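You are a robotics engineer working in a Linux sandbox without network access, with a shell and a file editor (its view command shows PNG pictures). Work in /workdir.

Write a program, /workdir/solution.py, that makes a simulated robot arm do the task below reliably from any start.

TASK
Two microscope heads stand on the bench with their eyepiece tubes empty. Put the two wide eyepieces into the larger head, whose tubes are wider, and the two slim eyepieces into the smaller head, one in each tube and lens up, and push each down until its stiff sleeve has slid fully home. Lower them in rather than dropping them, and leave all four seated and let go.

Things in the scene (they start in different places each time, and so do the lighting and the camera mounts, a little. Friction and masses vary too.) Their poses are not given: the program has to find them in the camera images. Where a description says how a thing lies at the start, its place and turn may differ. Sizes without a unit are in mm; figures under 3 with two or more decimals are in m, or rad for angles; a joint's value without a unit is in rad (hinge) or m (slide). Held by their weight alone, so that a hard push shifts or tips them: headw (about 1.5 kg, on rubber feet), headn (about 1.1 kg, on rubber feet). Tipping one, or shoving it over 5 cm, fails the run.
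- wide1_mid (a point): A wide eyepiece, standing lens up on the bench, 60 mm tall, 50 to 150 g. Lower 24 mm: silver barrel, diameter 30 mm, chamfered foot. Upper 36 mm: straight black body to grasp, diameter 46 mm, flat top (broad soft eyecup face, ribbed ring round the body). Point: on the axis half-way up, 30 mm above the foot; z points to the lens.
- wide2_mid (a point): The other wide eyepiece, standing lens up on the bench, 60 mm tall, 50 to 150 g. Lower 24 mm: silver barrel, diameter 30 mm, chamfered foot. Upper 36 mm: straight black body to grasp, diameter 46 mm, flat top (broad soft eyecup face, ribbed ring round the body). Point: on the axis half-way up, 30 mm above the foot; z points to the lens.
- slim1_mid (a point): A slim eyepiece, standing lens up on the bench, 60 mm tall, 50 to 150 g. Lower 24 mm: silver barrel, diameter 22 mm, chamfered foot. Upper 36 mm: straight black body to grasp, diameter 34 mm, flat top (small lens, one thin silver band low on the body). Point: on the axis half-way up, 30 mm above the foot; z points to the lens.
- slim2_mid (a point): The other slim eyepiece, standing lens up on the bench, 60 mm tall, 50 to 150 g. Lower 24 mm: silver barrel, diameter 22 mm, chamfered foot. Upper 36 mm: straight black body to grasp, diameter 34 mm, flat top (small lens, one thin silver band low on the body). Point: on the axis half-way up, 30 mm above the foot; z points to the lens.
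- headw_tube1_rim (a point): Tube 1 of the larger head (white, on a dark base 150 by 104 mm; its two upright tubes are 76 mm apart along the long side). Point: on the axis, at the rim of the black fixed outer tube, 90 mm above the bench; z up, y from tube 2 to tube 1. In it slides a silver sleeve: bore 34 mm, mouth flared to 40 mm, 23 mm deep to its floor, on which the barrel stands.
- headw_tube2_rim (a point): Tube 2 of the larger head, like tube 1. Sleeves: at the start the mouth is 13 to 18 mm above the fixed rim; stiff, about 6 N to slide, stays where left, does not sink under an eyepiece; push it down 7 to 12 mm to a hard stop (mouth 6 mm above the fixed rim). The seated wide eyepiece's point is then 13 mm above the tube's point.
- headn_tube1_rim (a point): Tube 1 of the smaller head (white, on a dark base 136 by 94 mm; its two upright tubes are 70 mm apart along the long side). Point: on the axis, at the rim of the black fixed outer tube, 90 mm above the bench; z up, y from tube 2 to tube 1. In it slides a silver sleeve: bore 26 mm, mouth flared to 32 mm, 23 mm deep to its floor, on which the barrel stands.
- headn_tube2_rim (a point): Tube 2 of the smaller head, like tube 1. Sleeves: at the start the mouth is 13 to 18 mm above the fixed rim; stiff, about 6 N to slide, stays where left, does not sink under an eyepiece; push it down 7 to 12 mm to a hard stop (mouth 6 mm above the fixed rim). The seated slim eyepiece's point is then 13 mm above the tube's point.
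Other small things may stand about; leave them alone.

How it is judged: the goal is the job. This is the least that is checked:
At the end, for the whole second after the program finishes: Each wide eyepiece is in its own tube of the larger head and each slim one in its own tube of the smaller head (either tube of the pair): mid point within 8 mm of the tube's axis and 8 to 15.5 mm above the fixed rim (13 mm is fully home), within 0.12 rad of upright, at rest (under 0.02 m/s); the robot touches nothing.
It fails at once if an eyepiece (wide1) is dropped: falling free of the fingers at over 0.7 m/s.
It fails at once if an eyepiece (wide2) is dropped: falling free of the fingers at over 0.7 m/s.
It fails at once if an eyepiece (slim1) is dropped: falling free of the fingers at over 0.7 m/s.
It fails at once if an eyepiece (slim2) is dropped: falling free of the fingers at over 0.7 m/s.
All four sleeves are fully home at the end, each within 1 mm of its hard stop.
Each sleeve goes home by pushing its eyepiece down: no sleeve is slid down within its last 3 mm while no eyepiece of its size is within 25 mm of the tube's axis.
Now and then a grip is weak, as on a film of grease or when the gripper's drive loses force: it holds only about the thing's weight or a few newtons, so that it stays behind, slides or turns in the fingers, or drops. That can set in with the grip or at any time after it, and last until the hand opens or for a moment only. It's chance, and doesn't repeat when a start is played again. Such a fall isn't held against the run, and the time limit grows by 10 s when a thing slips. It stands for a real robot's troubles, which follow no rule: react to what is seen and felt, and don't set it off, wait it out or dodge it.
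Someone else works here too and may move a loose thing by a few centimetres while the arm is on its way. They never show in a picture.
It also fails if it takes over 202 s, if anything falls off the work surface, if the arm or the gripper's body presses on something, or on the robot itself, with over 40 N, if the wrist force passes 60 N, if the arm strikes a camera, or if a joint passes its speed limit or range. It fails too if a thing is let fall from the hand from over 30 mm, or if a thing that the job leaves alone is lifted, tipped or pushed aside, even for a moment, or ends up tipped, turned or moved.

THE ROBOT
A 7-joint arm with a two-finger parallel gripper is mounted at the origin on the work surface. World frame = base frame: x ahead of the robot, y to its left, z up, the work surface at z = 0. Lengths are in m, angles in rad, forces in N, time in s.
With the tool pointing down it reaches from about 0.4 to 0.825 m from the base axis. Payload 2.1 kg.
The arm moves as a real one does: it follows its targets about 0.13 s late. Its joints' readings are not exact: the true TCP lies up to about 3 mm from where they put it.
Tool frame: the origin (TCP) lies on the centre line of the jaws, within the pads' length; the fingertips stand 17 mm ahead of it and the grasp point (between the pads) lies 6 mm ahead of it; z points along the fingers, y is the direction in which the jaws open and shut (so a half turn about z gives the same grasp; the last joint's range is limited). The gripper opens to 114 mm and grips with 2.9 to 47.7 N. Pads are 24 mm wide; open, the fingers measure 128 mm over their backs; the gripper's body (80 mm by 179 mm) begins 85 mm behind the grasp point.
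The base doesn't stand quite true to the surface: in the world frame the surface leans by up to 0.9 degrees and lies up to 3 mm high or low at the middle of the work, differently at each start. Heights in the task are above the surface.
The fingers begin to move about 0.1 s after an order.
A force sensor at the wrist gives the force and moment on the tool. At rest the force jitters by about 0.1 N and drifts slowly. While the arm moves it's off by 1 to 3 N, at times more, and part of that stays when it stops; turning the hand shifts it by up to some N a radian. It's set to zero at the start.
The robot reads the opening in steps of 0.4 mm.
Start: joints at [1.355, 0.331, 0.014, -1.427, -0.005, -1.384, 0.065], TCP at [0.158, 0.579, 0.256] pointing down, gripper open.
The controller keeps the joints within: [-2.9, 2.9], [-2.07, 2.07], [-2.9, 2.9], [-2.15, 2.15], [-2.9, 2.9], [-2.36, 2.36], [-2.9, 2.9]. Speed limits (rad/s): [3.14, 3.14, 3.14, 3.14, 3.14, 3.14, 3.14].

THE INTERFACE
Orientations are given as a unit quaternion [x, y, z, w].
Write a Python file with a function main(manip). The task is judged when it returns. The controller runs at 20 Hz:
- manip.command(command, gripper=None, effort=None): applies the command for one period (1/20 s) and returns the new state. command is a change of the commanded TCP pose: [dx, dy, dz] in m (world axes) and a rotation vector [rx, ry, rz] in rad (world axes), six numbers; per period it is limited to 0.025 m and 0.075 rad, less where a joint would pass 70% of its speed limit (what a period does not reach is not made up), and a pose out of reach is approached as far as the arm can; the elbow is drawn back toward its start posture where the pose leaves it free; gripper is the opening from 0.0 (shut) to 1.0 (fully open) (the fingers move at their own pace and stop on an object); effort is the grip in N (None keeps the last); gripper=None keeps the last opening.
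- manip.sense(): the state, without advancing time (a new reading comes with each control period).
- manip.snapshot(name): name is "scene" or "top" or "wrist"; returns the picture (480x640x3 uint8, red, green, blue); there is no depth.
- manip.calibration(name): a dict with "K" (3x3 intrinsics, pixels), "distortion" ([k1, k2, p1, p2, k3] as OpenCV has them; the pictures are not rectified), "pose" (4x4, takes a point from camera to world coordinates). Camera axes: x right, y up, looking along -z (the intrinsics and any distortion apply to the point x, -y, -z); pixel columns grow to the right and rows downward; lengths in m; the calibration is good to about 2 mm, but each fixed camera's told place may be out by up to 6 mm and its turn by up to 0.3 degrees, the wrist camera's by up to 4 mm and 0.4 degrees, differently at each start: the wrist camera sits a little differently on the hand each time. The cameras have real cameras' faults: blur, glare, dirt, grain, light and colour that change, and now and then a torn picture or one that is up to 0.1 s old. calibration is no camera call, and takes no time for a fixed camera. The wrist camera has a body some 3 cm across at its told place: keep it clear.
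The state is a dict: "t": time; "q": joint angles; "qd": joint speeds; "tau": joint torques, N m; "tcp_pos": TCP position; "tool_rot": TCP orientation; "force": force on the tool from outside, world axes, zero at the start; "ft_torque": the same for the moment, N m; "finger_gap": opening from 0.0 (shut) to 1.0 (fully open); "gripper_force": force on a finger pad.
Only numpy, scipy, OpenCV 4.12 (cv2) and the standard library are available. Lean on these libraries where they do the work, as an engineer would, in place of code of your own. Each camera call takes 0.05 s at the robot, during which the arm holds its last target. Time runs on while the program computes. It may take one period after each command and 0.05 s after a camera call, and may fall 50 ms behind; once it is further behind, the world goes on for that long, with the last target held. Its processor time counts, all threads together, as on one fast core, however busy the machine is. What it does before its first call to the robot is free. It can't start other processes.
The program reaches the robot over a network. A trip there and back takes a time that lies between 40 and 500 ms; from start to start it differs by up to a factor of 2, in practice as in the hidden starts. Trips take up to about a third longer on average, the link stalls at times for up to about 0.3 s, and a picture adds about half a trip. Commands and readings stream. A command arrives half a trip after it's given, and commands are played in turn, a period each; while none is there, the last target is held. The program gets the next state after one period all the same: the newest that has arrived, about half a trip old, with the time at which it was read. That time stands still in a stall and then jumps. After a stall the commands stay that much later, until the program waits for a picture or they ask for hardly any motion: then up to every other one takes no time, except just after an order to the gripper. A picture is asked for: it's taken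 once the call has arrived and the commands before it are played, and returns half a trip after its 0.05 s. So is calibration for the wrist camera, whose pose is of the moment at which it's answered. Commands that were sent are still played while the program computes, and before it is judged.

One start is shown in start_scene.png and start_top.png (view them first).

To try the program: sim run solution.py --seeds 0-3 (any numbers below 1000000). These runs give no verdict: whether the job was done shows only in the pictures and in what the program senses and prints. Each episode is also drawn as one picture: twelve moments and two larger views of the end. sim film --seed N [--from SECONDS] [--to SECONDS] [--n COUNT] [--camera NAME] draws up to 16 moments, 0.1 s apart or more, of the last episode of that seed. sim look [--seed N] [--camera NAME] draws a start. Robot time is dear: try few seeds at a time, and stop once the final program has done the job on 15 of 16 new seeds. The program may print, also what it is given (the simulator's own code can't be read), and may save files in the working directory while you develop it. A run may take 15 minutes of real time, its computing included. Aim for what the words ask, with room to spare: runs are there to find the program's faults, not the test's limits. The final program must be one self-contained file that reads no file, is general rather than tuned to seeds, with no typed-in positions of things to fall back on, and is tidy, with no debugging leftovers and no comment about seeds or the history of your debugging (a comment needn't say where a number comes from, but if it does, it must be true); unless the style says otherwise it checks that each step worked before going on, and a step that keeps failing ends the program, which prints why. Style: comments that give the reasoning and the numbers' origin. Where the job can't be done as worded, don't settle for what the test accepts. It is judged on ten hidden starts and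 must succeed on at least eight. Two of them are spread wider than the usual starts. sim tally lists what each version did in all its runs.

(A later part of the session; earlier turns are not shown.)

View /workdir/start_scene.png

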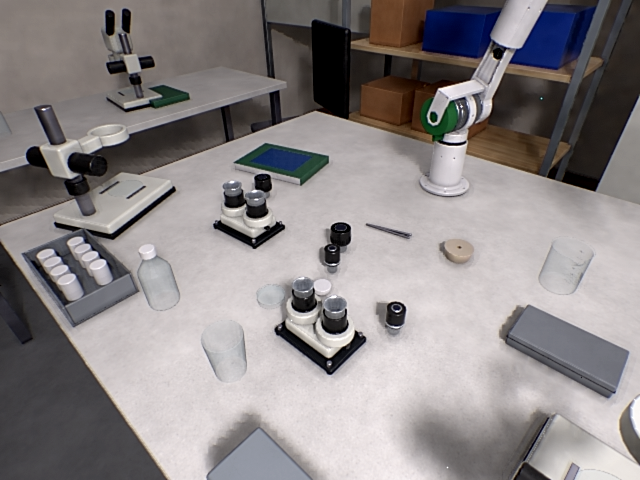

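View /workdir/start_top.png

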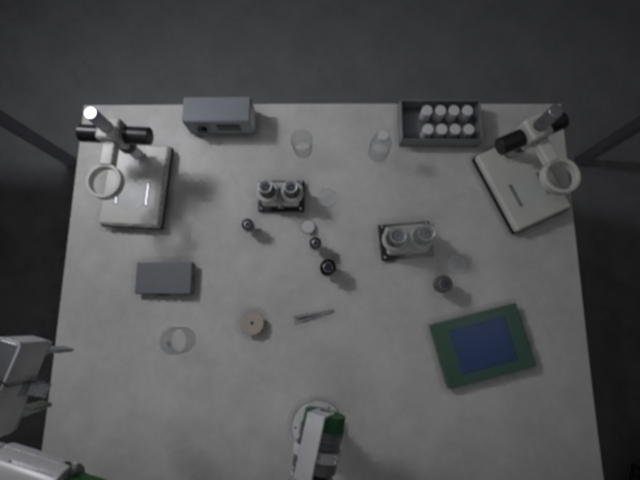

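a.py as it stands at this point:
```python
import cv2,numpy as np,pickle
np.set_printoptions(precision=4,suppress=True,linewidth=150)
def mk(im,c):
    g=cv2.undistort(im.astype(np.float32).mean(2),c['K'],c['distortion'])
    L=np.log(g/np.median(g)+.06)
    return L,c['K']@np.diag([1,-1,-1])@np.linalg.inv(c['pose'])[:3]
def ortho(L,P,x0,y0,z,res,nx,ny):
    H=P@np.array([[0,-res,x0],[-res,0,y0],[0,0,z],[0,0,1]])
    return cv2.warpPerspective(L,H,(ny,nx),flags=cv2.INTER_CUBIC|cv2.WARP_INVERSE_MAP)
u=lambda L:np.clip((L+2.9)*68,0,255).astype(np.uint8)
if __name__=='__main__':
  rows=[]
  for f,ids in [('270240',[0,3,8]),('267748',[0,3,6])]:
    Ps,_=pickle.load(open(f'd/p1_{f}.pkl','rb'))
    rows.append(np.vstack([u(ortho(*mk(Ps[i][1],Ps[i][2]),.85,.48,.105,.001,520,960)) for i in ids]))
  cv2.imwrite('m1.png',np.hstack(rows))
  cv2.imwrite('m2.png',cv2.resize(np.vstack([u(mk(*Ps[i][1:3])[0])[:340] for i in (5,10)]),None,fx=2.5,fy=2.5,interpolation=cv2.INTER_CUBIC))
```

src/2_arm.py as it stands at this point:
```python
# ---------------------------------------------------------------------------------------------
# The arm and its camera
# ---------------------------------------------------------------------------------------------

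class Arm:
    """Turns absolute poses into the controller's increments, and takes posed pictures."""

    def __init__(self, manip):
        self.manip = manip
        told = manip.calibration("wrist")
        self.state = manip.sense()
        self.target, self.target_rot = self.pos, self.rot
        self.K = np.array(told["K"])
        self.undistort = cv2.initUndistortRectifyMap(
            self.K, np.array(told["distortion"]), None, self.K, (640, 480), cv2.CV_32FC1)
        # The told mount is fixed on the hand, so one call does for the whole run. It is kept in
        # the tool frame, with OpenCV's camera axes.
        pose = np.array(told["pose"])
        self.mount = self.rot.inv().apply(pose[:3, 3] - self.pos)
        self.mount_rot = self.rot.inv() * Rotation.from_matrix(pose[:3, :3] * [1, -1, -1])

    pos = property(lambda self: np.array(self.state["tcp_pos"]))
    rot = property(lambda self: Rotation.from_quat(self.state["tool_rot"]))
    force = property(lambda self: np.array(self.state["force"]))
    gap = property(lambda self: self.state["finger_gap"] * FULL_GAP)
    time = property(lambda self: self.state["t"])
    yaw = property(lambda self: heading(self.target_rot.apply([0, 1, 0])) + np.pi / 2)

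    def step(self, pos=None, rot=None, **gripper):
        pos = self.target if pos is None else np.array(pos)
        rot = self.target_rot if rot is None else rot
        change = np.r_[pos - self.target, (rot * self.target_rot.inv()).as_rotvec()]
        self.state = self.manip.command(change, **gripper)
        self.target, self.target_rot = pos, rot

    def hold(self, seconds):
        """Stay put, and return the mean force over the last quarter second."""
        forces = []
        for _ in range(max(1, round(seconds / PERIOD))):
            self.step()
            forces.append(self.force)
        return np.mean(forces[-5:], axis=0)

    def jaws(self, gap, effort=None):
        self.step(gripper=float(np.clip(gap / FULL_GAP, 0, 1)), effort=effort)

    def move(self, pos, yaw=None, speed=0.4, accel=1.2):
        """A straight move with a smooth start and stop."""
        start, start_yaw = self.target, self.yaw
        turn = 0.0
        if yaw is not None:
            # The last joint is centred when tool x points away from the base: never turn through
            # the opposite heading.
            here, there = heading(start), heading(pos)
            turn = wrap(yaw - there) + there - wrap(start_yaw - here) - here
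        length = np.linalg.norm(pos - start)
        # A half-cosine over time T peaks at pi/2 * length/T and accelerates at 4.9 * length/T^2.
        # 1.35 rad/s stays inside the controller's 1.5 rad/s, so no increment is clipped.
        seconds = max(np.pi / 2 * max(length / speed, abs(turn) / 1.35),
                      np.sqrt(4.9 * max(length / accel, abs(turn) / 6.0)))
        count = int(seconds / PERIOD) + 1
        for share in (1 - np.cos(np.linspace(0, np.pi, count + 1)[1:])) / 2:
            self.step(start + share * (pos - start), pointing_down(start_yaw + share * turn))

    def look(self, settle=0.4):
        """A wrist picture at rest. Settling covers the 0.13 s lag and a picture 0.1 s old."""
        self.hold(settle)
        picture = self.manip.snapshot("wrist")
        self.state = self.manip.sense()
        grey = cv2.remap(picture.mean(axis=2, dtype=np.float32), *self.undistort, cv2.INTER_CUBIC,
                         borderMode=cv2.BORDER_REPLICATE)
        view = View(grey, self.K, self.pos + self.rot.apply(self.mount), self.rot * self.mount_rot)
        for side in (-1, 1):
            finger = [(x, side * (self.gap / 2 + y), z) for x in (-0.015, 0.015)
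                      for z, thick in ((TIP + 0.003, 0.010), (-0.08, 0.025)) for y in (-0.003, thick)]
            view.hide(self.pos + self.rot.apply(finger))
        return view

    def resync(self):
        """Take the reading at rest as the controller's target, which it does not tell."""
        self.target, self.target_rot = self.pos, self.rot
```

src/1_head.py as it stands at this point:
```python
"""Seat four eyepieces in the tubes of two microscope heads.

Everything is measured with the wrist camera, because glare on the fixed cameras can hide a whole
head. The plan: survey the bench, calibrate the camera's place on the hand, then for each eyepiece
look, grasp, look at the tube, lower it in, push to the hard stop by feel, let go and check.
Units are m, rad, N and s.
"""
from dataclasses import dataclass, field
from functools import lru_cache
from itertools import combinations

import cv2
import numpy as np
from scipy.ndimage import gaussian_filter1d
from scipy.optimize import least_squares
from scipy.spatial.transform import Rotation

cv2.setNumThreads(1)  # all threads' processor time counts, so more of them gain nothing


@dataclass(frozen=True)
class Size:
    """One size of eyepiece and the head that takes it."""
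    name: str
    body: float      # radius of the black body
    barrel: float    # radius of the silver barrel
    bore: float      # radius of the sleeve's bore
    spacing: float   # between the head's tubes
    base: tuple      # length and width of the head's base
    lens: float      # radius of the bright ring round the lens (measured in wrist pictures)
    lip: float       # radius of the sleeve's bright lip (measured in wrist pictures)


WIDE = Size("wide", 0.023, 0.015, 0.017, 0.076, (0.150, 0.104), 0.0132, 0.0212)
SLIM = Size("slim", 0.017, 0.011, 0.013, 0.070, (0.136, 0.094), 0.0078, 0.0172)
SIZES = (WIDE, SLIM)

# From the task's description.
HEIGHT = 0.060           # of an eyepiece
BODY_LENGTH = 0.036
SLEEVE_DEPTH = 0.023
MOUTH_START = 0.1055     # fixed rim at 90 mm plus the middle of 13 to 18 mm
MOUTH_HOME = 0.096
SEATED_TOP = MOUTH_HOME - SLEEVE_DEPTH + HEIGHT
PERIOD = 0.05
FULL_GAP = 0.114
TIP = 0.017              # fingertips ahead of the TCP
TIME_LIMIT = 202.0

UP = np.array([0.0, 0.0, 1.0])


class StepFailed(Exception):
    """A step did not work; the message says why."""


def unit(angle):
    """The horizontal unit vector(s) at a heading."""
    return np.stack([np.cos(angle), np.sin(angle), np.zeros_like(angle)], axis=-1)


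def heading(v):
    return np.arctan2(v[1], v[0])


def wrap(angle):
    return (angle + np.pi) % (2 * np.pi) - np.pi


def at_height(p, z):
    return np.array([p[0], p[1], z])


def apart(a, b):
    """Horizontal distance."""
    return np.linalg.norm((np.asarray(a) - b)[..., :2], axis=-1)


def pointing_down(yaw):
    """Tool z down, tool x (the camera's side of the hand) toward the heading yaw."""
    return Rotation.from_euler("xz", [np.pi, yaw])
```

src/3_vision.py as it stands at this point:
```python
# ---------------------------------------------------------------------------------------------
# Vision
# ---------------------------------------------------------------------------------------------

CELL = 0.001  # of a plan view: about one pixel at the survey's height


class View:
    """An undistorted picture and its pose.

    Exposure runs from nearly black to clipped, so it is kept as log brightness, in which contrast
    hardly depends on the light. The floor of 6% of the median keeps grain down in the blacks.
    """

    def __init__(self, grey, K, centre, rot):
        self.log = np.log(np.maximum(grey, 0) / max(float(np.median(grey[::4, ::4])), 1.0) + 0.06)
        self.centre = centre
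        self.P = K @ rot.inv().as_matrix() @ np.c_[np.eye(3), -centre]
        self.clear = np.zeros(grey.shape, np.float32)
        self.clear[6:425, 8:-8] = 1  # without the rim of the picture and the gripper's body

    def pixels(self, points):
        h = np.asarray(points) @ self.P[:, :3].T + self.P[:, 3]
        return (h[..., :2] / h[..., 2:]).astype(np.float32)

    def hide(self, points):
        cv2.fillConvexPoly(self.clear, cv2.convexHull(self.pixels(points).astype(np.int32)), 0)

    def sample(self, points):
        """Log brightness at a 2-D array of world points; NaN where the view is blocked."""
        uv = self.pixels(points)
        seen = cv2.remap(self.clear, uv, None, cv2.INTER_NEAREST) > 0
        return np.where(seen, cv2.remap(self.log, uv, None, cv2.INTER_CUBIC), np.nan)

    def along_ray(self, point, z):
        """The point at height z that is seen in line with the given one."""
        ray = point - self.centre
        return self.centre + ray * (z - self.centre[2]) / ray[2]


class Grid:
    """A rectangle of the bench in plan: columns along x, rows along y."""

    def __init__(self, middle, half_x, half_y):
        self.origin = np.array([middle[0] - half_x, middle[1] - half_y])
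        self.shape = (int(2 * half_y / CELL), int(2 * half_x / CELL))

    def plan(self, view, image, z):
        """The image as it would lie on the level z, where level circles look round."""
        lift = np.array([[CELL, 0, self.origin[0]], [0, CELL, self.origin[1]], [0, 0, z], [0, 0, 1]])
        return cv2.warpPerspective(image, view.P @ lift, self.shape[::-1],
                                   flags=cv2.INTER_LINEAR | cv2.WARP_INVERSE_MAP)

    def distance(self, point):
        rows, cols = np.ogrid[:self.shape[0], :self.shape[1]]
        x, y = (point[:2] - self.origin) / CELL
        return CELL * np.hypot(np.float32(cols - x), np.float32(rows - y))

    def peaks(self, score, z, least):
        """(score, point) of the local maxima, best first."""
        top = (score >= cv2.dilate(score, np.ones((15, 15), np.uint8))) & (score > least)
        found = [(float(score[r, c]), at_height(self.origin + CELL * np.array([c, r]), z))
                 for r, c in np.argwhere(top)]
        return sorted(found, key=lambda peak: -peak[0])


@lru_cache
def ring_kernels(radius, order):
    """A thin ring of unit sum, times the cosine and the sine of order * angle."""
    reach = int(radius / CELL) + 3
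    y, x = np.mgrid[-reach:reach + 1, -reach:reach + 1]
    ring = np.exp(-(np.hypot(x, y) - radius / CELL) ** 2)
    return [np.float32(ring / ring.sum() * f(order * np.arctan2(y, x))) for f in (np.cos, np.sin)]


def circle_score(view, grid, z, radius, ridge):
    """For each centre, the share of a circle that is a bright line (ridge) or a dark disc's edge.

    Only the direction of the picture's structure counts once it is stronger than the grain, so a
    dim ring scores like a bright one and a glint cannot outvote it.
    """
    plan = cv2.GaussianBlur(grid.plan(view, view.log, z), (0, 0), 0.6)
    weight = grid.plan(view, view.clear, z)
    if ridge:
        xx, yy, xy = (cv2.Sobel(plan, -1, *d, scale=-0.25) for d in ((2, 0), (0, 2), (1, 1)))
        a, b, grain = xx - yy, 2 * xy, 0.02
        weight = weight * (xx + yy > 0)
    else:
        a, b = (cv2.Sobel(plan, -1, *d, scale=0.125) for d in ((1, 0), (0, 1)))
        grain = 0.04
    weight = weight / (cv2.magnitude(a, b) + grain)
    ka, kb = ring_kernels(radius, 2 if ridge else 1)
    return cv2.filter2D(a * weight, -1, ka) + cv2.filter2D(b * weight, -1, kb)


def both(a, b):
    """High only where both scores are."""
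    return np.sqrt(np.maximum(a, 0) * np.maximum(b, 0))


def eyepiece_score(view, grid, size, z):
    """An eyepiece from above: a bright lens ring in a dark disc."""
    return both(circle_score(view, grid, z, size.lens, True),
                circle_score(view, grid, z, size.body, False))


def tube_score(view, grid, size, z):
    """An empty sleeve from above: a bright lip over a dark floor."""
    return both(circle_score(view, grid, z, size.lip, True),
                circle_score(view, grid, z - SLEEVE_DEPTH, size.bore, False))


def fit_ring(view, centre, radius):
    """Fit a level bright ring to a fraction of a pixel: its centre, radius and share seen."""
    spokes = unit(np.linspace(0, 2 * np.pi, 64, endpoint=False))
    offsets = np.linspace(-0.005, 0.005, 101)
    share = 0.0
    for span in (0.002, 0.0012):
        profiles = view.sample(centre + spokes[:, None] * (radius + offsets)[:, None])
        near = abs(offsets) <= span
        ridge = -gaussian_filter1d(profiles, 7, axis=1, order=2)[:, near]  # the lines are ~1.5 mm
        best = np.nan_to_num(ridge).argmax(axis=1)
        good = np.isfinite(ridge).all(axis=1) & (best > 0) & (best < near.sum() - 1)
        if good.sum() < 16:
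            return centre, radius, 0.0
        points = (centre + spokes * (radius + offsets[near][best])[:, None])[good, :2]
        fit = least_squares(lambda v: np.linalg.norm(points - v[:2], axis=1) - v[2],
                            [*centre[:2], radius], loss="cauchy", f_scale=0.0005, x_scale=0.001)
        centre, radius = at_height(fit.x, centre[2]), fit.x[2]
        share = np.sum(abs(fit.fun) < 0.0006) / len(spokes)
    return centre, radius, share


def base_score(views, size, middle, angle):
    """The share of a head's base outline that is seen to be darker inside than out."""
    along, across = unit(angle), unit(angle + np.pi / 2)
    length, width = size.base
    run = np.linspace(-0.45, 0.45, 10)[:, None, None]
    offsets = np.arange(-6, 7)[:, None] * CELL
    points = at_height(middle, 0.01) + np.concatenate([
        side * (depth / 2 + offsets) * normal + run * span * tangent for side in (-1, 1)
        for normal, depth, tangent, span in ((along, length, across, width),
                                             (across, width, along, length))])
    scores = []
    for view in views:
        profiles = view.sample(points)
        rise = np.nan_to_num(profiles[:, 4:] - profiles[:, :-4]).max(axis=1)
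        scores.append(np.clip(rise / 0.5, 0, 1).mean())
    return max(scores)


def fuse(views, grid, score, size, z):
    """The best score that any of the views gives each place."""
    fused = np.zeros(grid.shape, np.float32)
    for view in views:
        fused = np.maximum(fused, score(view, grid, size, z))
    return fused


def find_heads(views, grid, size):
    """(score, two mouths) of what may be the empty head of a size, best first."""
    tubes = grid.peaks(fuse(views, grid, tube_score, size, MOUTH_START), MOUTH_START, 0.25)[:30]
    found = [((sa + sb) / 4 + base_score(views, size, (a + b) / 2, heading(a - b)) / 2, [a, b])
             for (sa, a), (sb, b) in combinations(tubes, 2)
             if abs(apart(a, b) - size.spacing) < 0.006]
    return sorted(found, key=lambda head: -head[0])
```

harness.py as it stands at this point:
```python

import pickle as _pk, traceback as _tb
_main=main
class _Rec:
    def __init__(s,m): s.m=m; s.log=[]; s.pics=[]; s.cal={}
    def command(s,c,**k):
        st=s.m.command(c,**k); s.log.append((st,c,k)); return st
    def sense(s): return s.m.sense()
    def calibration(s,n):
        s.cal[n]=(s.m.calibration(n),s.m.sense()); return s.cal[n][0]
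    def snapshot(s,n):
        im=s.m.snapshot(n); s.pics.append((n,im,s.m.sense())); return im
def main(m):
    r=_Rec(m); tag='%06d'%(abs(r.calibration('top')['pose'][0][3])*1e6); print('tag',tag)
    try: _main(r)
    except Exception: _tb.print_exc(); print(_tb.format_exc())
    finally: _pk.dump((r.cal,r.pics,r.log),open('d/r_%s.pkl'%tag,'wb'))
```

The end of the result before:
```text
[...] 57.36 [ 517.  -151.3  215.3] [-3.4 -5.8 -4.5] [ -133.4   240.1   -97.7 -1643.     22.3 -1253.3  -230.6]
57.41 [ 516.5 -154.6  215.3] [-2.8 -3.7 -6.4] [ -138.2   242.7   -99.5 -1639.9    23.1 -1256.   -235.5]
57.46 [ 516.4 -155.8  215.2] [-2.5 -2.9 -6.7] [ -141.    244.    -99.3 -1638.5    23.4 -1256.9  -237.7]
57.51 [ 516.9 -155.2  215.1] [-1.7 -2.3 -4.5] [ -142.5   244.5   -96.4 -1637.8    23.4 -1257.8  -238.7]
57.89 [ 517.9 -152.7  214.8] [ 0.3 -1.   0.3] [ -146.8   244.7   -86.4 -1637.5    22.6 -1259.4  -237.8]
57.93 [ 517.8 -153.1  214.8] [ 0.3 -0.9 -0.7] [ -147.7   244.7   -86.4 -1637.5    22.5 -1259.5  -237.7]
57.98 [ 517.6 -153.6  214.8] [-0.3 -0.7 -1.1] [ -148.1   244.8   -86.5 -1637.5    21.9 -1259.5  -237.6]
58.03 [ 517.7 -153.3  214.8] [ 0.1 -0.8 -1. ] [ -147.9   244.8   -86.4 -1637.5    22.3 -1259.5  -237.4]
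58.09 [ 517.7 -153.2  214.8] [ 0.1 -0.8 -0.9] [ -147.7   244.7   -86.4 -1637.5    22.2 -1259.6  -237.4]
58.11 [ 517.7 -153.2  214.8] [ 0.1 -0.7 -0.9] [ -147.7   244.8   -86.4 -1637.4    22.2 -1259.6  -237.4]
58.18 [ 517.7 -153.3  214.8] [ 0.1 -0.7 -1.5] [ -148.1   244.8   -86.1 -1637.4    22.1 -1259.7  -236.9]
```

```bash
cd /workdir; python3 - <<'E'
s=open('src/2_arm.py').read()
a=s.index('    def move(')
s=s[:a]+'''    def move(self, pos, yaw=None, lean=None, speed=0.4, accel=1.4):
        """A straight move whose speed rises and falls as a half-cosine, which rocks the arm least."""
        start = np.r_[self.target, self.yaw, self.lean]
        # The last joint is centred when tool x points away from the base, so yaw is kept within
        # half a turn of that heading and the hand never turns through the joint's stops.
        goal = np.r_[pos, self.yaw if yaw is None else heading(pos) + wrap(yaw - heading(pos)),
                     self.lean if lean is None else lean]
        length, turn = (np.linalg.norm(part) + 1e-6 for part in np.split(goal - start, [3]))
        # In shares of the move per second. 1.35 rad/s is inside the controller's 1.5 rad/s.
        gain = min(accel / length, 5.0 / turn)
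        rate = min(speed / length, 1.35 / turn, np.sqrt(2 * gain / np.pi))
        ramp = np.pi * rate / (2 * gain)
        seconds = 1 / rate + ramp
        count = int(seconds / PERIOD) + 1
        t = (np.arange(count) + 0.5) * seconds / count
        pace = 1 - np.cos(np.pi * np.minimum(np.minimum(t, seconds - t) / ramp, 1))
        for share in np.cumsum(pace) / pace.sum():
            *place, self.yaw, self.lean = start + share * (goal - start)
            self.step(place, hand_rotation(self.yaw, self.lean))

    def rise(self, z, **pace):
        self.move(at_height(self.target, max(z, self.target[2])), **pace)

    def camera_over(self, point, yaw, z):
        """Put the camera straight above a point, where an error in height shifts nothing."""
        self.move(at_height(point - hand_rotation(yaw).apply(self.mount), z), yaw, 0.0)

    def lower(self, z, speed, limit, zero, comply=False):
        """Go down to z; stop and return True if the force up passes zero by more than the limit."""
        stale = 0
        while self.target[2] > z + 1e-6:
            felt, before = self.force - zero, self.time
            if felt[2] > limit:
                return True
            change = -UP * min(speed * PERIOD, self.target[2] - z)
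            if comply:
                # Give way to side forces over the sensor's 1 N of doubt. Against the arm's
                # measured 2.6 N/mm, 0.5 mm/s per N is slow enough for a delay of 0.7 s.
                change[:2] = 0.0005 * PERIOD * (felt[:2] - np.clip(felt[:2], -1, 1))
            self.step(self.target + change * (stale < 2))  # no pressing on blind in a stall
            stale = stale + 1 if self.time == before else 0
        return False

    def relax(self):
        """Take back the target's lead, or the arm would spring on when the fingers let go."""
        self.move(self.pos + 0.001 * UP)
        self.hold(0.2)

    def picture(self):
        colour = self.manip.snapshot("wrist")
        self.state = self.manip.sense()
        grey = cv2.remap(colour.mean(axis=2, dtype=np.float32), *self.undistort, cv2.INTER_CUBIC,
                         borderMode=cv2.BORDER_REPLICATE)
        view = View(grey, self.K, self.pos + self.rot.apply(self.mount), self.rot * self.mount_rot)
        for side in (-1, 1):
            finger = [(x, side * (self.gap / 2 + y), z) for x in (-0.015, 0.015)
                      for z, back in ((TIP + 0.003, 0.010), (-0.08, 0.025)) for y in (-0.001, back)]
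            view.hide(self.pos + self.rot.apply(finger))
        return view

    def resync(self):
        """Pull the remembered target toward the reading at rest; the controller's is not told.

        Stiction leaves up to 1 mm at random, so a small difference is only half believed.
        """
        error = self.pos - self.target
        self.target = self.target + error * (1.0 if np.linalg.norm(error) > 0.002 else 0.5)
        self.target_rot = self.rot


'''
s=s.replace('''    yaw = property(lambda self: heading(self.target_rot.apply([0, 1, 0])) + np.pi / 2)
''','''    squeeze = property(lambda self: self.state["gripper_force"])
''').replace('''        self.K = np''','''        self.yaw, self.lean = heading(self.rot.apply([1, 0, 0])), 0.0
        self.K = np''')
s=s.replace('''    def jaws(self, gap, effort=None):
        self.step(gripper=float(np.clip(gap / FULL_GAP, 0, 1)), effort=effort)
''','''    def wait_for(self, condition, seconds):
        for _ in range(round(seconds / PERIOD)):
            if condition():
                return True
            self.step()
        return condition()

    def jaws(self, gap):
        self.step(gripper=gap / FULL_GAP, effort=GRIP)

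    def open(self, gap):
        self.jaws(gap)
        if not self.wait_for(lambda: self.gap > gap - 0.003, 2.5):
            raise StepFailed("the fingers did not open")

    def grip(self, width):
        """Close on a thing of known width; a grip that feels weak is taken afresh."""
        for _ in range(3):
            self.jaws(0.0)
            self.wait_for(lambda: self.gap < width + 0.002, 2.0)
            self.hold(0.2)
            if abs(self.gap - width) > 0.004:
                found = self.gap
                self.open(max(found, width) + RELEASE)
                raise StepFailed(f"the fingers closed to {found * 1000:.0f} mm")
            if self.squeeze > 0.8 * GRIP:
                return
            self.open(width + RELEASE)
        raise StepFailed("the grip stays weak")
''')
open('src/2_arm.py','w').write(s)
s=open('src/1_head.py').read()
a=s.index('def pointing_down')
s=s[:a]+'''def hand_rotation(yaw, lean=0.0):
    """Fingers down, tool x (the camera's side) toward yaw, the hand leaning over toward yaw."""
    return Rotation.from_euler("xyz", [np.pi, lean, yaw])


'''
s=s.replace('''UP = np''','''# Choices.
SURVEY_Z = 0.33          # TCP height from which one picture covers about 0.6 by 0.3 m
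TRAVEL_Z = 0.22          # a carried eyepiece's foot passes 35 mm above a seated one
GRIP_DEPTH = 0.008       # TCP below the eyepiece's top: the pads cover 25 of the body's 36 mm
GRIP = 40.0              # 30 N was seen to carry a push of 18 N without sliding
APPROACH = 0.024         # opening beyond the body's width when reaching for it
RELEASE = 0.016          # and when letting go
HOME_FORCE = 14.0        # over twice what slides a sleeve, so only its hard stop gives this

UP = np''')
open('src/1_head.py','w').write(s)
s=open('src/3_vision.py').read()
a=s.index('def fuse(')
s=s[:a]+'''def fuse(views, grid, score, size, z):
    """The best score that any of the views gives each place."""
    return np.max([score(view, grid, size, z) for view in views], axis=0)


def find_head(views, grid, size, loaded=False):
    """The two mouths of a head, or None: tubes the right distance apart on the right base.

    In trials the true head scored about 0.8, and the other head or a wrong pair under 0.7.
    """
    score = fuse(views, grid, tube_score, size, MOUTH_START)
    if loaded:
        score = np.maximum(score, fuse(views, grid, eyepiece_score, size, SEATED_TOP))
    found = [((sa + sb) / 4 + base_score(views, size, (a + b) / 2, heading(a - b)) / 2, [a, b])
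             for (sa, a), (sb, b) in combinations(grid.peaks(score, MOUTH_START, 0.25)[:30], 2)
             if abs(apart(a, b) - size.spacing) < 0.006]
    best, mouths = max(found, key=lambda head: head[0], default=(0.0, None))
    dbg('head',size.name,best,mouths)
    return mouths if best > 0.68 else None


@dataclass
class Ring:
    """A ring as one view shows it, on the level at which it was sought."""
    view: View
    centre: np.ndarray
    radius: float

    def height_over(self, point):
        """The height at which the line of sight passes closest to the vertical through point."""
        ray = self.centre - self.view.centre
        share = (point - self.view.centre)[:2] @ ray[:2] / (ray[:2] @ ray[:2])
        return self.view.centre[2] + share * ray[2]

    def at(self, z):
        return self.view.along_ray(self.centre, z)

    def radius_at(self, z):
        return self.radius * (self.view.centre[2] - z) / (self.view.centre[2] - self.centre[2])


def find_ring(view, score, size, near, reach, allowed=lambda point: True):
    """The best lens ring or sleeve lip within reach of a point, or None."""
    nominal = size.lip if score is tube_score else size.lens
    grid = Grid(near, reach + 0.03, reach + 0.03)
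    scores = score(view, grid, size, near[2]) * (grid.distance(near) < reach)
    peaks = [(sc, point) for sc, point in grid.peaks(scores, near[2], 0.15) if allowed(point)]
    for sc, point in peaks[:3]:
        centre, radius, share = fit_ring(view, point, nominal)
        dbg('    ',score.__name__,sc,centre,radius*1e3,share)
        # Chance structure fits about half of a ring, a true one three quarters or more.
        if share > 0.6 and abs(radius / nominal - 1) < 0.1:
            return Ring(view, centre, radius)
    return None


def steady_ring(arm, *search):
    """find_ring, repeated until two pictures agree.

    The arm sways by up to 4 mm for half a second after a move, and a picture may be torn or old.
    """
    arm.hold(0.45)
    rings = []
    for attempt in range(6):
        ring = find_ring(arm.picture(), *search)
        if ring and any(apart(ring.centre, old.centre) < 0.0008 for old in rings):
            arm.resync()
            return ring
        if ring:
            rings.append(ring)
        elif attempt >= 2 and not rings:
            break
    return None


'''
s=s.replace('''def eyepiece_score(''','''def lens_score(view, grid, size, z):
    """The lens ring alone, for when the fingers or a tube spoil the outline."""
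    return circle_score(view, grid, z, size.lens, True)


def eyepiece_score(''').replace('''both(circle_score(view, grid, z, size.lens, True),
                circle''','''both(lens_score(view, grid, size, z), circle''')
open('src/3_vision.py','w').write(s)
E
cat > src/4_task.py <<'E'
# ---------------------------------------------------------------------------------------------
# What stands on the bench, and room for the hand
# ---------------------------------------------------------------------------------------------

@dataclass(eq=False)
class Head:
    size: Size
    mouths: list
    level: float = 0.0  # the bench's height here, as the camera sees it
    filled: list = field(default_factory=lambda: [False, False])

    middle = property(lambda self: np.mean(self.mouths, axis=0))

    def axes(self):
        angle = heading(self.mouths[0] - self.mouths[1])
        return unit(np.array([angle, angle + np.pi / 2]))

    def covers(self, point):
        return np.all(abs(self.axes() @ (point - self.middle)) < np.array(self.size.base) / 2)

    def posts(self):
        """The head as upright cylinders (x, y, radius, top): tubes, collars and base, generously."""
        posts = []
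        for mouth, filled in zip(self.mouths, self.filled):
            posts.append((*mouth[:2], self.size.body + 0.004, SEATED_TOP if filled else 0.108))
            posts.append((*mouth[:2], self.size.spacing / 2 + 0.004, 0.06))
        for corner in ((1, 1), (1, -1), (-1, 1), (-1, -1), (0, 1), (0, -1)):
            inset = (np.array(self.size.base) / 2 - 0.022) * corner
            posts.append((*(self.middle + inset @ self.axes())[:2], 0.03, 0.018))
        return posts


@dataclass(eq=False)
class Eyepiece:
    size: Size
    top: np.ndarray  # where its lens was last known to be


def hand_points(gap):
    """Points on the fingers, the gripper's body and the camera, in the tool frame."""
    fingers = [(x, side * (gap / 2 + 0.007 + 0.15 * back), TIP - back) for side in (-1, 1)
               for x in (-0.012, 0, 0.012) for back in (0, 0.02, 0.04, 0.06, 0.08)]
    body = [(x, y, z) for x in (-0.04, 0, 0.04) for y in np.linspace(-0.09, 0.09, 9)
            for z in (-0.072, -0.11, -0.15)]
    camera = [(x, y, -0.147) for x in (0.065, 0.1) for y in (-0.045, 0, 0.045)]
    return np.array(fingers + body + camera)


def clearance(points, posts):
    """The least distance from any of the points to any of the posts."""
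    posts = np.array(posts)
    beside = apart(points[:, None, :2], posts[:, :2]) - posts[:, 2]
    return np.maximum(beside, points[:, None, 2] - posts[:, 3]).min()


def best_yaw(pos, gap, posts, present):
    """The yaw that leaves the hand most room at pos; past 25 mm, the one that turns it least."""
    def merit(yaw):
        room = clearance(pos + hand_rotation(yaw).apply(hand_points(gap)), posts)
        return min(room, 0.025) - 0.002 * (abs(yaw - present) + abs(yaw - heading(pos)))

    return max(heading(pos) + np.radians(np.arange(-90, 91, 10)), key=merit)


E
cat > src/6_job.py <<'E'
# ---------------------------------------------------------------------------------------------
# The job
# ---------------------------------------------------------------------------------------------

# Camera stations (distance from the base, bearing) whose pictures tile the arm's reach ahead.
STATIONS = ((0.56, 0.56), (0.72, 0.25), (0.72, -0.25), (0.56, -0.56), (0.53, -0.19), (0.53, 0.19))
MORE_STATIONS = ((0.45, 0.7), (0.68, 0.5), (0.78, 0.0), (0.68, -0.5), (0.45, -0.7), (0.45, 0.0))
REACH_GRID = Grid((0.53, 0.0), 0.30, 0.54)


class Job:
    def __init__(self, manip):
        self.arm = Arm(manip)
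        self.heads = {}
        self.loose = []

    def posts(self, but=None):
        return ([post for head in self.heads.values() for post in head.posts()]
                + [(*e.top[:2], e.size.body, HEIGHT) for e in self.loose if e is not but])

    def unclaimed(self, point, but=None):
        """Whether a point is clear of the heads and of the known eyepieces."""
        return (not any(head.covers(point) for head in self.heads.values())
                and all(apart(point, e.top) > 0.025 for e in self.loose if e is not but))

    def view_from_above(self, point):
        self.arm.camera_over(point, heading(point), SURVEY_Z)
        self.arm.hold(0.3)
        return self.arm.picture()

    def survey(self):
        views = []
        for stations in (STATIONS, MORE_STATIONS):
            views += [self.view_from_above(reach * unit(bearing)) for reach, bearing in stations]
            self.heads, self.loose = {}, []
            for size in SIZES:
                mouths = find_head(views, REACH_GRID, size)
                if mouths and self.unclaimed(mouths[0]):
                    self.heads[size] = Head(size, mouths)
            for size in SIZES:
                # Eyepieces scored 0.68 and more in trials, other round things under 0.55.
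                score = fuse(views, REACH_GRID, eyepiece_score, size, HEIGHT)
                tops = [p for _, p in REACH_GRID.peaks(score, HEIGHT, 0.57) if self.unclaimed(p)]
                dbg(size.name,[(round(a,2),p[:2]) for a, p in REACH_GRID.peaks(score, HEIGHT, 0.4) if self.unclaimed(p)][:4])
                self.loose += [Eyepiece(size, top) for top in tops[:2]]
            if len(self.heads) == 2 and len(self.loose) == 4:
                return
        raise StepFailed(f"found only {len(self.heads)} heads and {len(self.loose)} eyepieces")

    def sight(self, piece, yaw):
        """Update a standing eyepiece's place from straight above; it may have been moved."""
        for _ in range(3):
            self.arm.camera_over(piece.top, yaw, TRAVEL_Z)
            ring = steady_ring(self.arm, eyepiece_score, piece.size, at_height(piece.top, HEIGHT),
                               0.07, lambda point: self.unclaimed(point, piece))
            if ring is None:
                break
            piece.top = ring.centre
            if apart(ring.centre, ring.view.centre) < 0.015:
                return
        raise StepFailed(f"a {piece.size.name} eyepiece is not standing where it was")

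    def calibrate(self):
        """Correct the camera's place on the hand, whose error (4 mm) exceeds a tube's play (2 mm).

        The error turns with the hand and an eyepiece does not, so two yaws tell them apart.
        """
        arm = self.arm
        yaws = [1.3, -1.3]
        for piece in sorted(self.loose, key=lambda e: apart(e.top, arm.pos)):
            seen = []
            for yaw in yaws:
                self.sight(piece, heading(piece.top) + yaw)
                seen.append((piece.top[:2], arm.rot.as_matrix()[:2, :2]))
            (first, first_rot), (second, second_rot) = seen
            error = np.linalg.solve(first_rot - second_rot, second - first)
            dbg('cal',arm.time,error*1e3)
            # 4 mm and 0.4 degrees explain 6.5 mm at most; beyond that the eyepiece was moved.
            if np.linalg.norm(error) < 0.007:
                arm.mount[:2] += error
                return
            yaws.reverse()
        raise StepFailed("the wrist camera could not be calibrated")

    def pick(self, piece):
        arm, size = self.arm, piece.size
        gap = 2 * size.body + APPROACH
        arm.jaws(gap)
        for _ in range(4):
            planned = at_height(piece.top, HEIGHT - GRIP_DEPTH)
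            yaw = best_yaw(planned, gap, self.posts(piece), arm.yaw)
            self.sight(piece, yaw)
            if apart(piece.top, planned) > 0.012:
                continue
            dbg('pick',arm.time,size.name,piece.top,yaw,clearance(planned + hand_rotation(yaw).apply(hand_points(gap)), self.posts(piece)))
            # A last look with the fingertips 20 mm above it shows whether it is still there. The
            # line of sight is now slanted, and so gives the height of the top as well.
            arm.move(at_height(piece.top, TRAVEL_Z - 0.04))
            arm.move(at_height(piece.top, HEIGHT + TIP + 0.02))
            ring = steady_ring(arm, lens_score, size, piece.top, 0.01)
            z = ring.height_over(piece.top) if ring else np.inf
            dbg('  z',z,ring and apart(ring.at(z), piece.top)*1e3,ring and ring.radius_at(z)*1e3)
            if abs(z - HEIGHT) < 0.014 and apart(ring.at(z), piece.top) < 0.003:
                piece.top = at_height(piece.top, z)
                if arm.lower(z - GRIP_DEPTH, 0.035, 6.0, arm.force):
                    raise StepFailed("the fingers met something on the way down")
                arm.hold(0.1)
                arm.grip(2 * size.body)
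                arm.rise(TRAVEL_Z)
                return
            arm.rise(TRAVEL_Z)
        raise StepFailed(f"a {size.name} eyepiece could not be pinned down")

    def check_held(self, piece):
        if self.arm.gap < 2 * piece.size.body - 0.004:
            raise StepFailed(f"a {piece.size.name} eyepiece slipped out of the fingers")

    def held_top(self, piece, view):
        """From the TCP to the held eyepiece's top, in world axes."""
        arm, size = self.arm, piece.size
        for slid in (0.0, 0.008, 0.016, 0.022):
            ring = find_ring(view, lens_score, size, arm.pos + (GRIP_DEPTH - slid) * UP, 0.005)
            if ring is None:
                continue
            # Seen aslant, sliding down 5 mm looks like sitting 2.5 mm off centre, which is more
            # than a grasp leaves. The ring's size tells a slide from a turn in the fingers.
            z = ring.height_over(arm.pos)
            dbg('  held',z-arm.pos[2],ring.radius_at(z)*1e3)
            if abs(z - arm.pos[2] - GRIP_DEPTH) < 0.005:
                z = arm.pos[2] + GRIP_DEPTH
            if abs(ring.radius_at(z) / size.lens - 1) < 0.06:
                return ring.at(z) - arm.pos
        return None

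    def sight_tube(self, head, tube):
        """Measure an empty tube from straight above, with the hand turned as it will insert."""
        arm, size = self.arm, head.size
        for _ in range(2):
            mouth, other = head.mouths[tube], head.mouths[1 - tube]
            posts = [post for post in self.posts() if apart(post[:2], mouth[:2]) > 0.001]
            yaw = best_yaw(at_height(mouth, SEATED_TOP - GRIP_DEPTH), 2 * size.body + RELEASE,
                           posts, arm.yaw)
            arm.camera_over(mouth, yaw, TRAVEL_Z)
            z = MOUTH_START + head.level
            ring = steady_ring(arm, tube_score, size, at_height(mouth, z), 0.015)
            if ring:
                twin = not any(head.filled) and find_ring(ring.view, tube_score, size,
                                                          at_height(other, z), 0.015)
                if twin:
                    # The tubes' known spacing gives their distance from the camera.
                    scale = size.spacing / apart(ring.centre, twin.centre)
                    head.level += (ring.view.centre[2] - z) * (1 - scale)
                    head.mouths[1 - tube] = twin.at(MOUTH_START + head.level)
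                head.mouths[tube] = ring.at(MOUTH_START + head.level)
                dbg('tube',arm.time,head.mouths[tube],head.level,yaw)
                return ring.view
            self.refind(head)
        raise StepFailed(f"no empty tube is seen on the {size.name} head")

    def refind(self, head):
        """Find a head again, in case it was moved."""
        view = self.view_from_above(head.middle)
        mouths = find_head([view], Grid(head.middle, 0.15, 0.15), head.size, any(head.filled))
        if mouths:
            same_order = (mouths[0] - mouths[1]) @ head.axes()[0] > 0
            head.mouths = mouths if same_order else mouths[::-1]

    def enter(self, piece, head, tube):
        """Lower the held barrel most of the way into a sleeve; return the force's zero."""
        arm = self.arm
        for _ in range(3):
            self.check_held(piece)
            view = self.sight_tube(head, tube)
            self.check_held(piece)
            top = self.held_top(piece, view)
            dbg('  top',top)
            if top is None:
                continue
            # With the TCP at `entry` the foot is level with the mouth, give or take 6 mm.
            entry = head.mouths[tube] + HEIGHT * UP - top
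            arm.move(at_height(entry, TRAVEL_Z - 0.01))
            arm.move(entry + 0.01 * UP)
            zero = arm.hold(0.8)
            self.check_held(piece)
            # A foot on the lip would slide the sleeve at about 6 N, so stop short of that force.
            if not arm.lower(entry[2] - 0.016, 0.014, 3.5, zero, comply=True):
                return zero
            dbg('  blocked',arm.pos-entry,arm.force-zero)
            if arm.pos[2] < entry[2] - 0.008:
                return zero
            arm.rise(TRAVEL_Z)
        raise StepFailed(f"a {piece.size.name} eyepiece does not line up with its tube")

    def push_home(self, head, zero):
        """Push until the sleeve's hard stop is felt, and let go."""
        arm, width = self.arm, 2 * head.size.body
        home = head.level + SEATED_TOP - GRIP_DEPTH
        for _ in range(4):
            # The target ends about 6 mm below the stop, as the arm gives. At 10 mm/s half a second
            # of delay adds 13 N, which leaves the force at half of what the wrist may take.
            stopped = False
            while not stopped and arm.pos[2] > home - 0.008 and arm.target[2] > home - 0.02:
                stopped = arm.lower(arm.target[2] - 0.002, 0.01, HOME_FORCE, zero, comply=True)
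            pressed = (arm.hold(0.4) - zero)[2] > HOME_FORCE
            miss = arm.pos[2] - home
            dbg('push',arm.time,stopped,arm.force-zero,'miss',miss*1e3,arm.squeeze)
            arm.relax()
            arm.open(width + RELEASE)
            if pressed and miss > -0.008:
                return
            # The fingers slid down the body. The eyepiece stands safely in the sleeve, so take a
            # new grip on it.
            arm.move(at_height(arm.target, home + 0.008))
            zero = arm.hold(0.6)
            arm.grip(width)
        raise StepFailed(f"a {head.size.name} sleeve does not reach its stop")

    def check_seated(self, head, tube):
        """See that the eyepiece stayed down in its tube when the hand left."""
        arm = self.arm
        top = at_height(head.mouths[tube], head.level + SEATED_TOP)
        arm.rise(TRAVEL_Z)
        arm.hold(0.3)
        for _ in range(3):
            ring = find_ring(arm.picture(), lens_score, head.size, top, 0.008)
            dbg('seated',arm.time,ring and (ring.centre-top)*1e3)
            if ring and apart(ring.centre, top) < 0.006:
                return
        raise StepFailed(f"a {head.size.name} eyepiece is not seen seated in its tube")

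    def fit(self, piece):
        head = self.heads[piece.size]
        tube = head.filled.index(False)
        self.pick(piece)
        self.push_home(head, self.enter(piece, head, tube))
        self.check_seated(head, tube)
        head.filled[tube] = True
        self.loose.remove(piece)

    def run(self):
        self.survey()
        self.calibrate()
        # Seated eyepieces reach up to the gripper's body, so those beside a tube go first.
        mouths = [mouth for head in self.heads.values() for mouth in head.mouths]
        for piece in sorted(self.loose, key=lambda e: apart(mouths, e.top).min()):
            self.fit(piece)


def main(manip):
    try:
        Job(manip).run()
        print("All four eyepieces are seated.")
    except StepFailed as failure:
        print(f"Stopped: {failure}.")
E
cat > src/9_dbg.py <<'E'


np.set_printoptions(precision=4,suppress=True,linewidth=170)
_LOG=[]
def dbg(*a):
    _LOG.append(' '.join('%.4g'%x if isinstance(x,float) else str(x) for x in a))
    if a[0]!='    ': print(_LOG[-1])
E
sed -i "s|    finally: _pk|    finally: open('d/l_%s.txt'%tag,'w').write('\\\\n'.join(_LOG)); _pk|" harness.py
cat src/*.py harness.py > t.py; sim run t.py --seeds 0-2
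```

```text
seed 0: ran (109.66 s, 3.52 s of it while the program computed)
  peaks (forces smoothed over 0.04 s; joint_speed as a share of its limit): {'wrist_N': 30.99, 'joint_speed': 0.68}
  printed:
    tag 270240
    head wide 0.7463876 [array([0.64  , 0.169 , 0.1055]), array([0.612 , 0.097 , 0.1055])]
    head slim 0.7882582 [array([ 0.602 , -0.034 ,  0.1055]), array([ 0.614 , -0.104 ,  0.1055])]
    wide [(0.85, array([0.575, 0.284])), (0.82, array([0.532, 0.221])), (0.42, array([0.537, 0.058])), (0.41, array([0.519, 0.05 ]))]
    slim [(0.86, array([ 0.54 , -0.351])), (0.85, array([ 0.453, -0.091]))]
    cal 22.99 [1.9741 0.8573]
    pick 26.62 wide [0.5341 0.2184 0.06  ] 0.2192 0.02087
      z 0.06614 1.841 12.96
    tube 35.5 [0.6421 0.167  0.1051] -0.0004077 0.6072
      held 0.007155 12.94
      top [ 0.0015 -0.0005  0.008 ]
    push 41.58 True [-3.627  -0.0846 22.9554] miss 5.745 39.99
    seated 44.21 [-0.3815 -2.1151  0.    ]
    pick 47.5 wide [0.5797 0.2818 0.06  ] -0.2394 0.02648
      z 0.06578 2.141 13.1
    tube 56.4 [0.6137 0.0967 0.1051] -0.0004077 0.6789
      held 0.007575 12.99
      top [ 0.0014 -0.0007  0.008 ]
    push 62.6 True [-3.2791 -0.0967 23.5324] miss 4.586 39.99
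    seated 65.22 [-0.4252 -1.2148  0.    ]
    pick 68.76 slim [ 0.4552 -0.0932  0.06  ] -0.1978 0.064
      z 0.06329 1.747 7.935
    tube 77.39 [ 0.6029 -0.0389  0.1055] 0 -0.7546
      held 0.00799 7.955
      top [-0.0005 -0.001   0.008 ]
    push 84 True [-4.2562  0.9537 24.0362] miss 3.29 40
    seated 86.62 [-0.084   0.1566  0.    ]
    pick 90.04 slim [ 0.5415 -0.3507  0.06  ] -0.7509 0.1083
      z 0.06038 1.832 7.917
    tube 99.09 [ 0.6159 -0.1077  0.1055] 0 -1.04
      held 0.007527 7.964
      top [-0.0008 -0.0012  0.008 ]
    push 105.5 True [-5.3362  0.9045 23.39  ] miss 2.331 40.01
    seated 108.1 [-0.317   0.4602  0.    ]
    All four eyepieces are seated.
seed 1: ran (112.74 s, 1.89 s of it while the program computed)
  peaks (forces smoothed over 0.04 s; joint_speed as a share of its limit): {'wrist_N': 31.23, 'joint_speed': 0.54}
  printed:
    tag 267748
    head wide 0.8401248 [array([ 0.67  , -0.156 ,  0.1055]), array([ 0.642 , -0.084 ,  0.1055])]
    head slim 0.87332517 [array([0.499 , 0.272 , 0.1055]), array([0.495 , 0.201 , 0.1055])]
    wide [(0.84, array([0.391, 0.299])), (0.71, array([ 0.56, -0.19])), (0.46, array([0.4  , 0.151])), (0.45, array([0.535, 0.024]))]
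    slim [(0.9, array([0.403, 0.147])), (0.86, array([ 0.524, -0.374]))]
    cal 22.25 [1.4151 4.1372]
    pick 25.23 slim [0.4053 0.1451 0.06  ] 0.1745 0.02638
      z 0.06148 1.414 7.887
    tube 34.07 [0.5    0.2708 0.1055] 0 1.023
      held 0.00771 7.988
      top [ 0.0009 -0.0001  0.008 ]
    push 40.79 True [-5.3382 -1.3154 27.3041] miss -0.2107 39.96
    seated 43.57 [ 0.8976 -0.5203  0.    ]
    pick 46.87 wide [0.3932 0.2983 0.06  ] 0.3038 0.02476
      z 0.0614 1.591 12.86
    tube 56.87 [ 0.6691 -0.1613  0.1055] 0 -0.7524
      held 0.007349 13.09
      top [-0.0001 -0.001   0.008 ]
    push 63.72 True [-4.6095  1.4893 23.6986] miss -1.977 39.97
    seated 66.5 [ 1.2316 -0.2671  0.    ]
    pick 69.92 wide [ 0.5617 -0.1894  0.06  ] 0.1965 0.03415
      z 0.05982 0.9338 12.94
    tube 79.65 [ 0.642  -0.0898  0.1055] 0 -0.6537
      held 0.007792 13.01
      top [-0.0002 -0.0009  0.008 ]
    push 86.51 True [-5.1111  0.5014 23.3978] miss -1.549 39.99
    seated 89.26 [0.8188 0.2294 0.    ]
    pick 92.28 slim [ 0.5253 -0.3739  0.06  ] -0.6199 0.106
      z 0.06027 1.375 7.752
    tube 102 [0.4951 0.2009 0.1055] 0 0.9093
      held 0.007501 7.864
      top [ 0.0008 -0.0001  0.008 ]
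    push 108.5 True [-5.5596 -0.7995 27.49  ] miss 0.1006 39.92
    seated 111.2 [ 1.2285 -0.5571  0.    ]
    All four eyepieces are seated.
seed 2: ran (117.84 s, 3.73 s of it while the program computed)
  peaks (forces smoothed over 0.04 s; joint_speed as a share of its limit): {'wrist_N': 31.33, 'joint_speed': 0.52}; upsets: ['wide1 was moved 19 mm at 28.9 s']
  printed:
    tag 260586
    head wide 0.818516 [array([0.516 , 0.156 , 0.1055]), array([0.544 , 0.224 , 0.1055])]
    head slim 0.8225429 [array([ 0.597 , -0.102 ,  0.1055]), array([ 0.571 , -0.169 ,  0.1055])]
    wide [(0.83, array([ 0.456, -0.071])), (0.78, array([ 0.48 , -0.247])), (0.46, array([0.419, 0.113])), (0.4, array([ 0.538, -0.001]))]
    slim [(0.86, array([0.411, 0.113])), (0.77, array([0.562, 0.337]))]
    cal 23.85 [ 2.4593 -0.356 ]
    pick 27.13 slim [0.4128 0.1144 0.06  ] -0.07352 0.02634
      z 0.05977 0.4526 7.927
    tube 36.65 [ 0.597  -0.1038  0.1037] -0.001846 0.5289
      held 0.007763 7.926
      top [-0.0002  0.0004  0.008 ]
    push 43.5 True [-4.3814  2.0497 25.3036] miss -0.6228 40.03
    seated 46.23 [ 1.4943 -1.2603  0.    ]
    pick 49.24 slim [0.5637 0.3363 0.06  ] 0.8892 0.03298
      z 0.06273 0.1203 7.745
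    tube 59.3 [ 0.5729 -0.1697  0.1037] -0.001846 0.7596
      held 0.007466 7.763
      top [-0.0004  0.0006  0.008 ]
    push 66.1 True [-4.1992  3.1979 24.6232] miss -1.052 39.99
    seated 68.77 [ 1.5659 -0.5743  0.    ]
    pick 71.93 wide [ 0.4829 -0.2438  0.06  ] 0.04835 0.03485
      z 0.05659 0.2368 13
    tube 81.03 [0.5178 0.1575 0.1055] 0 0.8172
      held 0.007714 12.98
      top [-0.0004  0.0004  0.008 ]
    push 88.34 True [-4.7952 -0.3235 27.4247] miss -7.477 40.01
    seated 90.99 [ 0.6742 -1.3379  0.    ]
    pick 98.33 wide [ 0.4757 -0.075   0.06  ] -0.1562 0.05054
      z 0.05832 0.2653 12.87
    tube 107.2 [0.5418 0.2296 0.1055] 0 0.7397
      held 0.007473 12.98
      top [-0.0001  0.0004  0.008 ]
    push 113.6 True [-4.8756 -0.3803 23.6791] miss 1.521 39.98
    seated 116.3 [ 1.2313 -1.0818  0.    ]
    All four eyepieces are seated.
seed 0 drawn, picture: /workdir/pics/film_16_0.png
seed 1 drawn, picture: /workdir/pics/film_16_1.png
seed 2 drawn, picture: /workdir/pics/film_16_2.png
3 run
```

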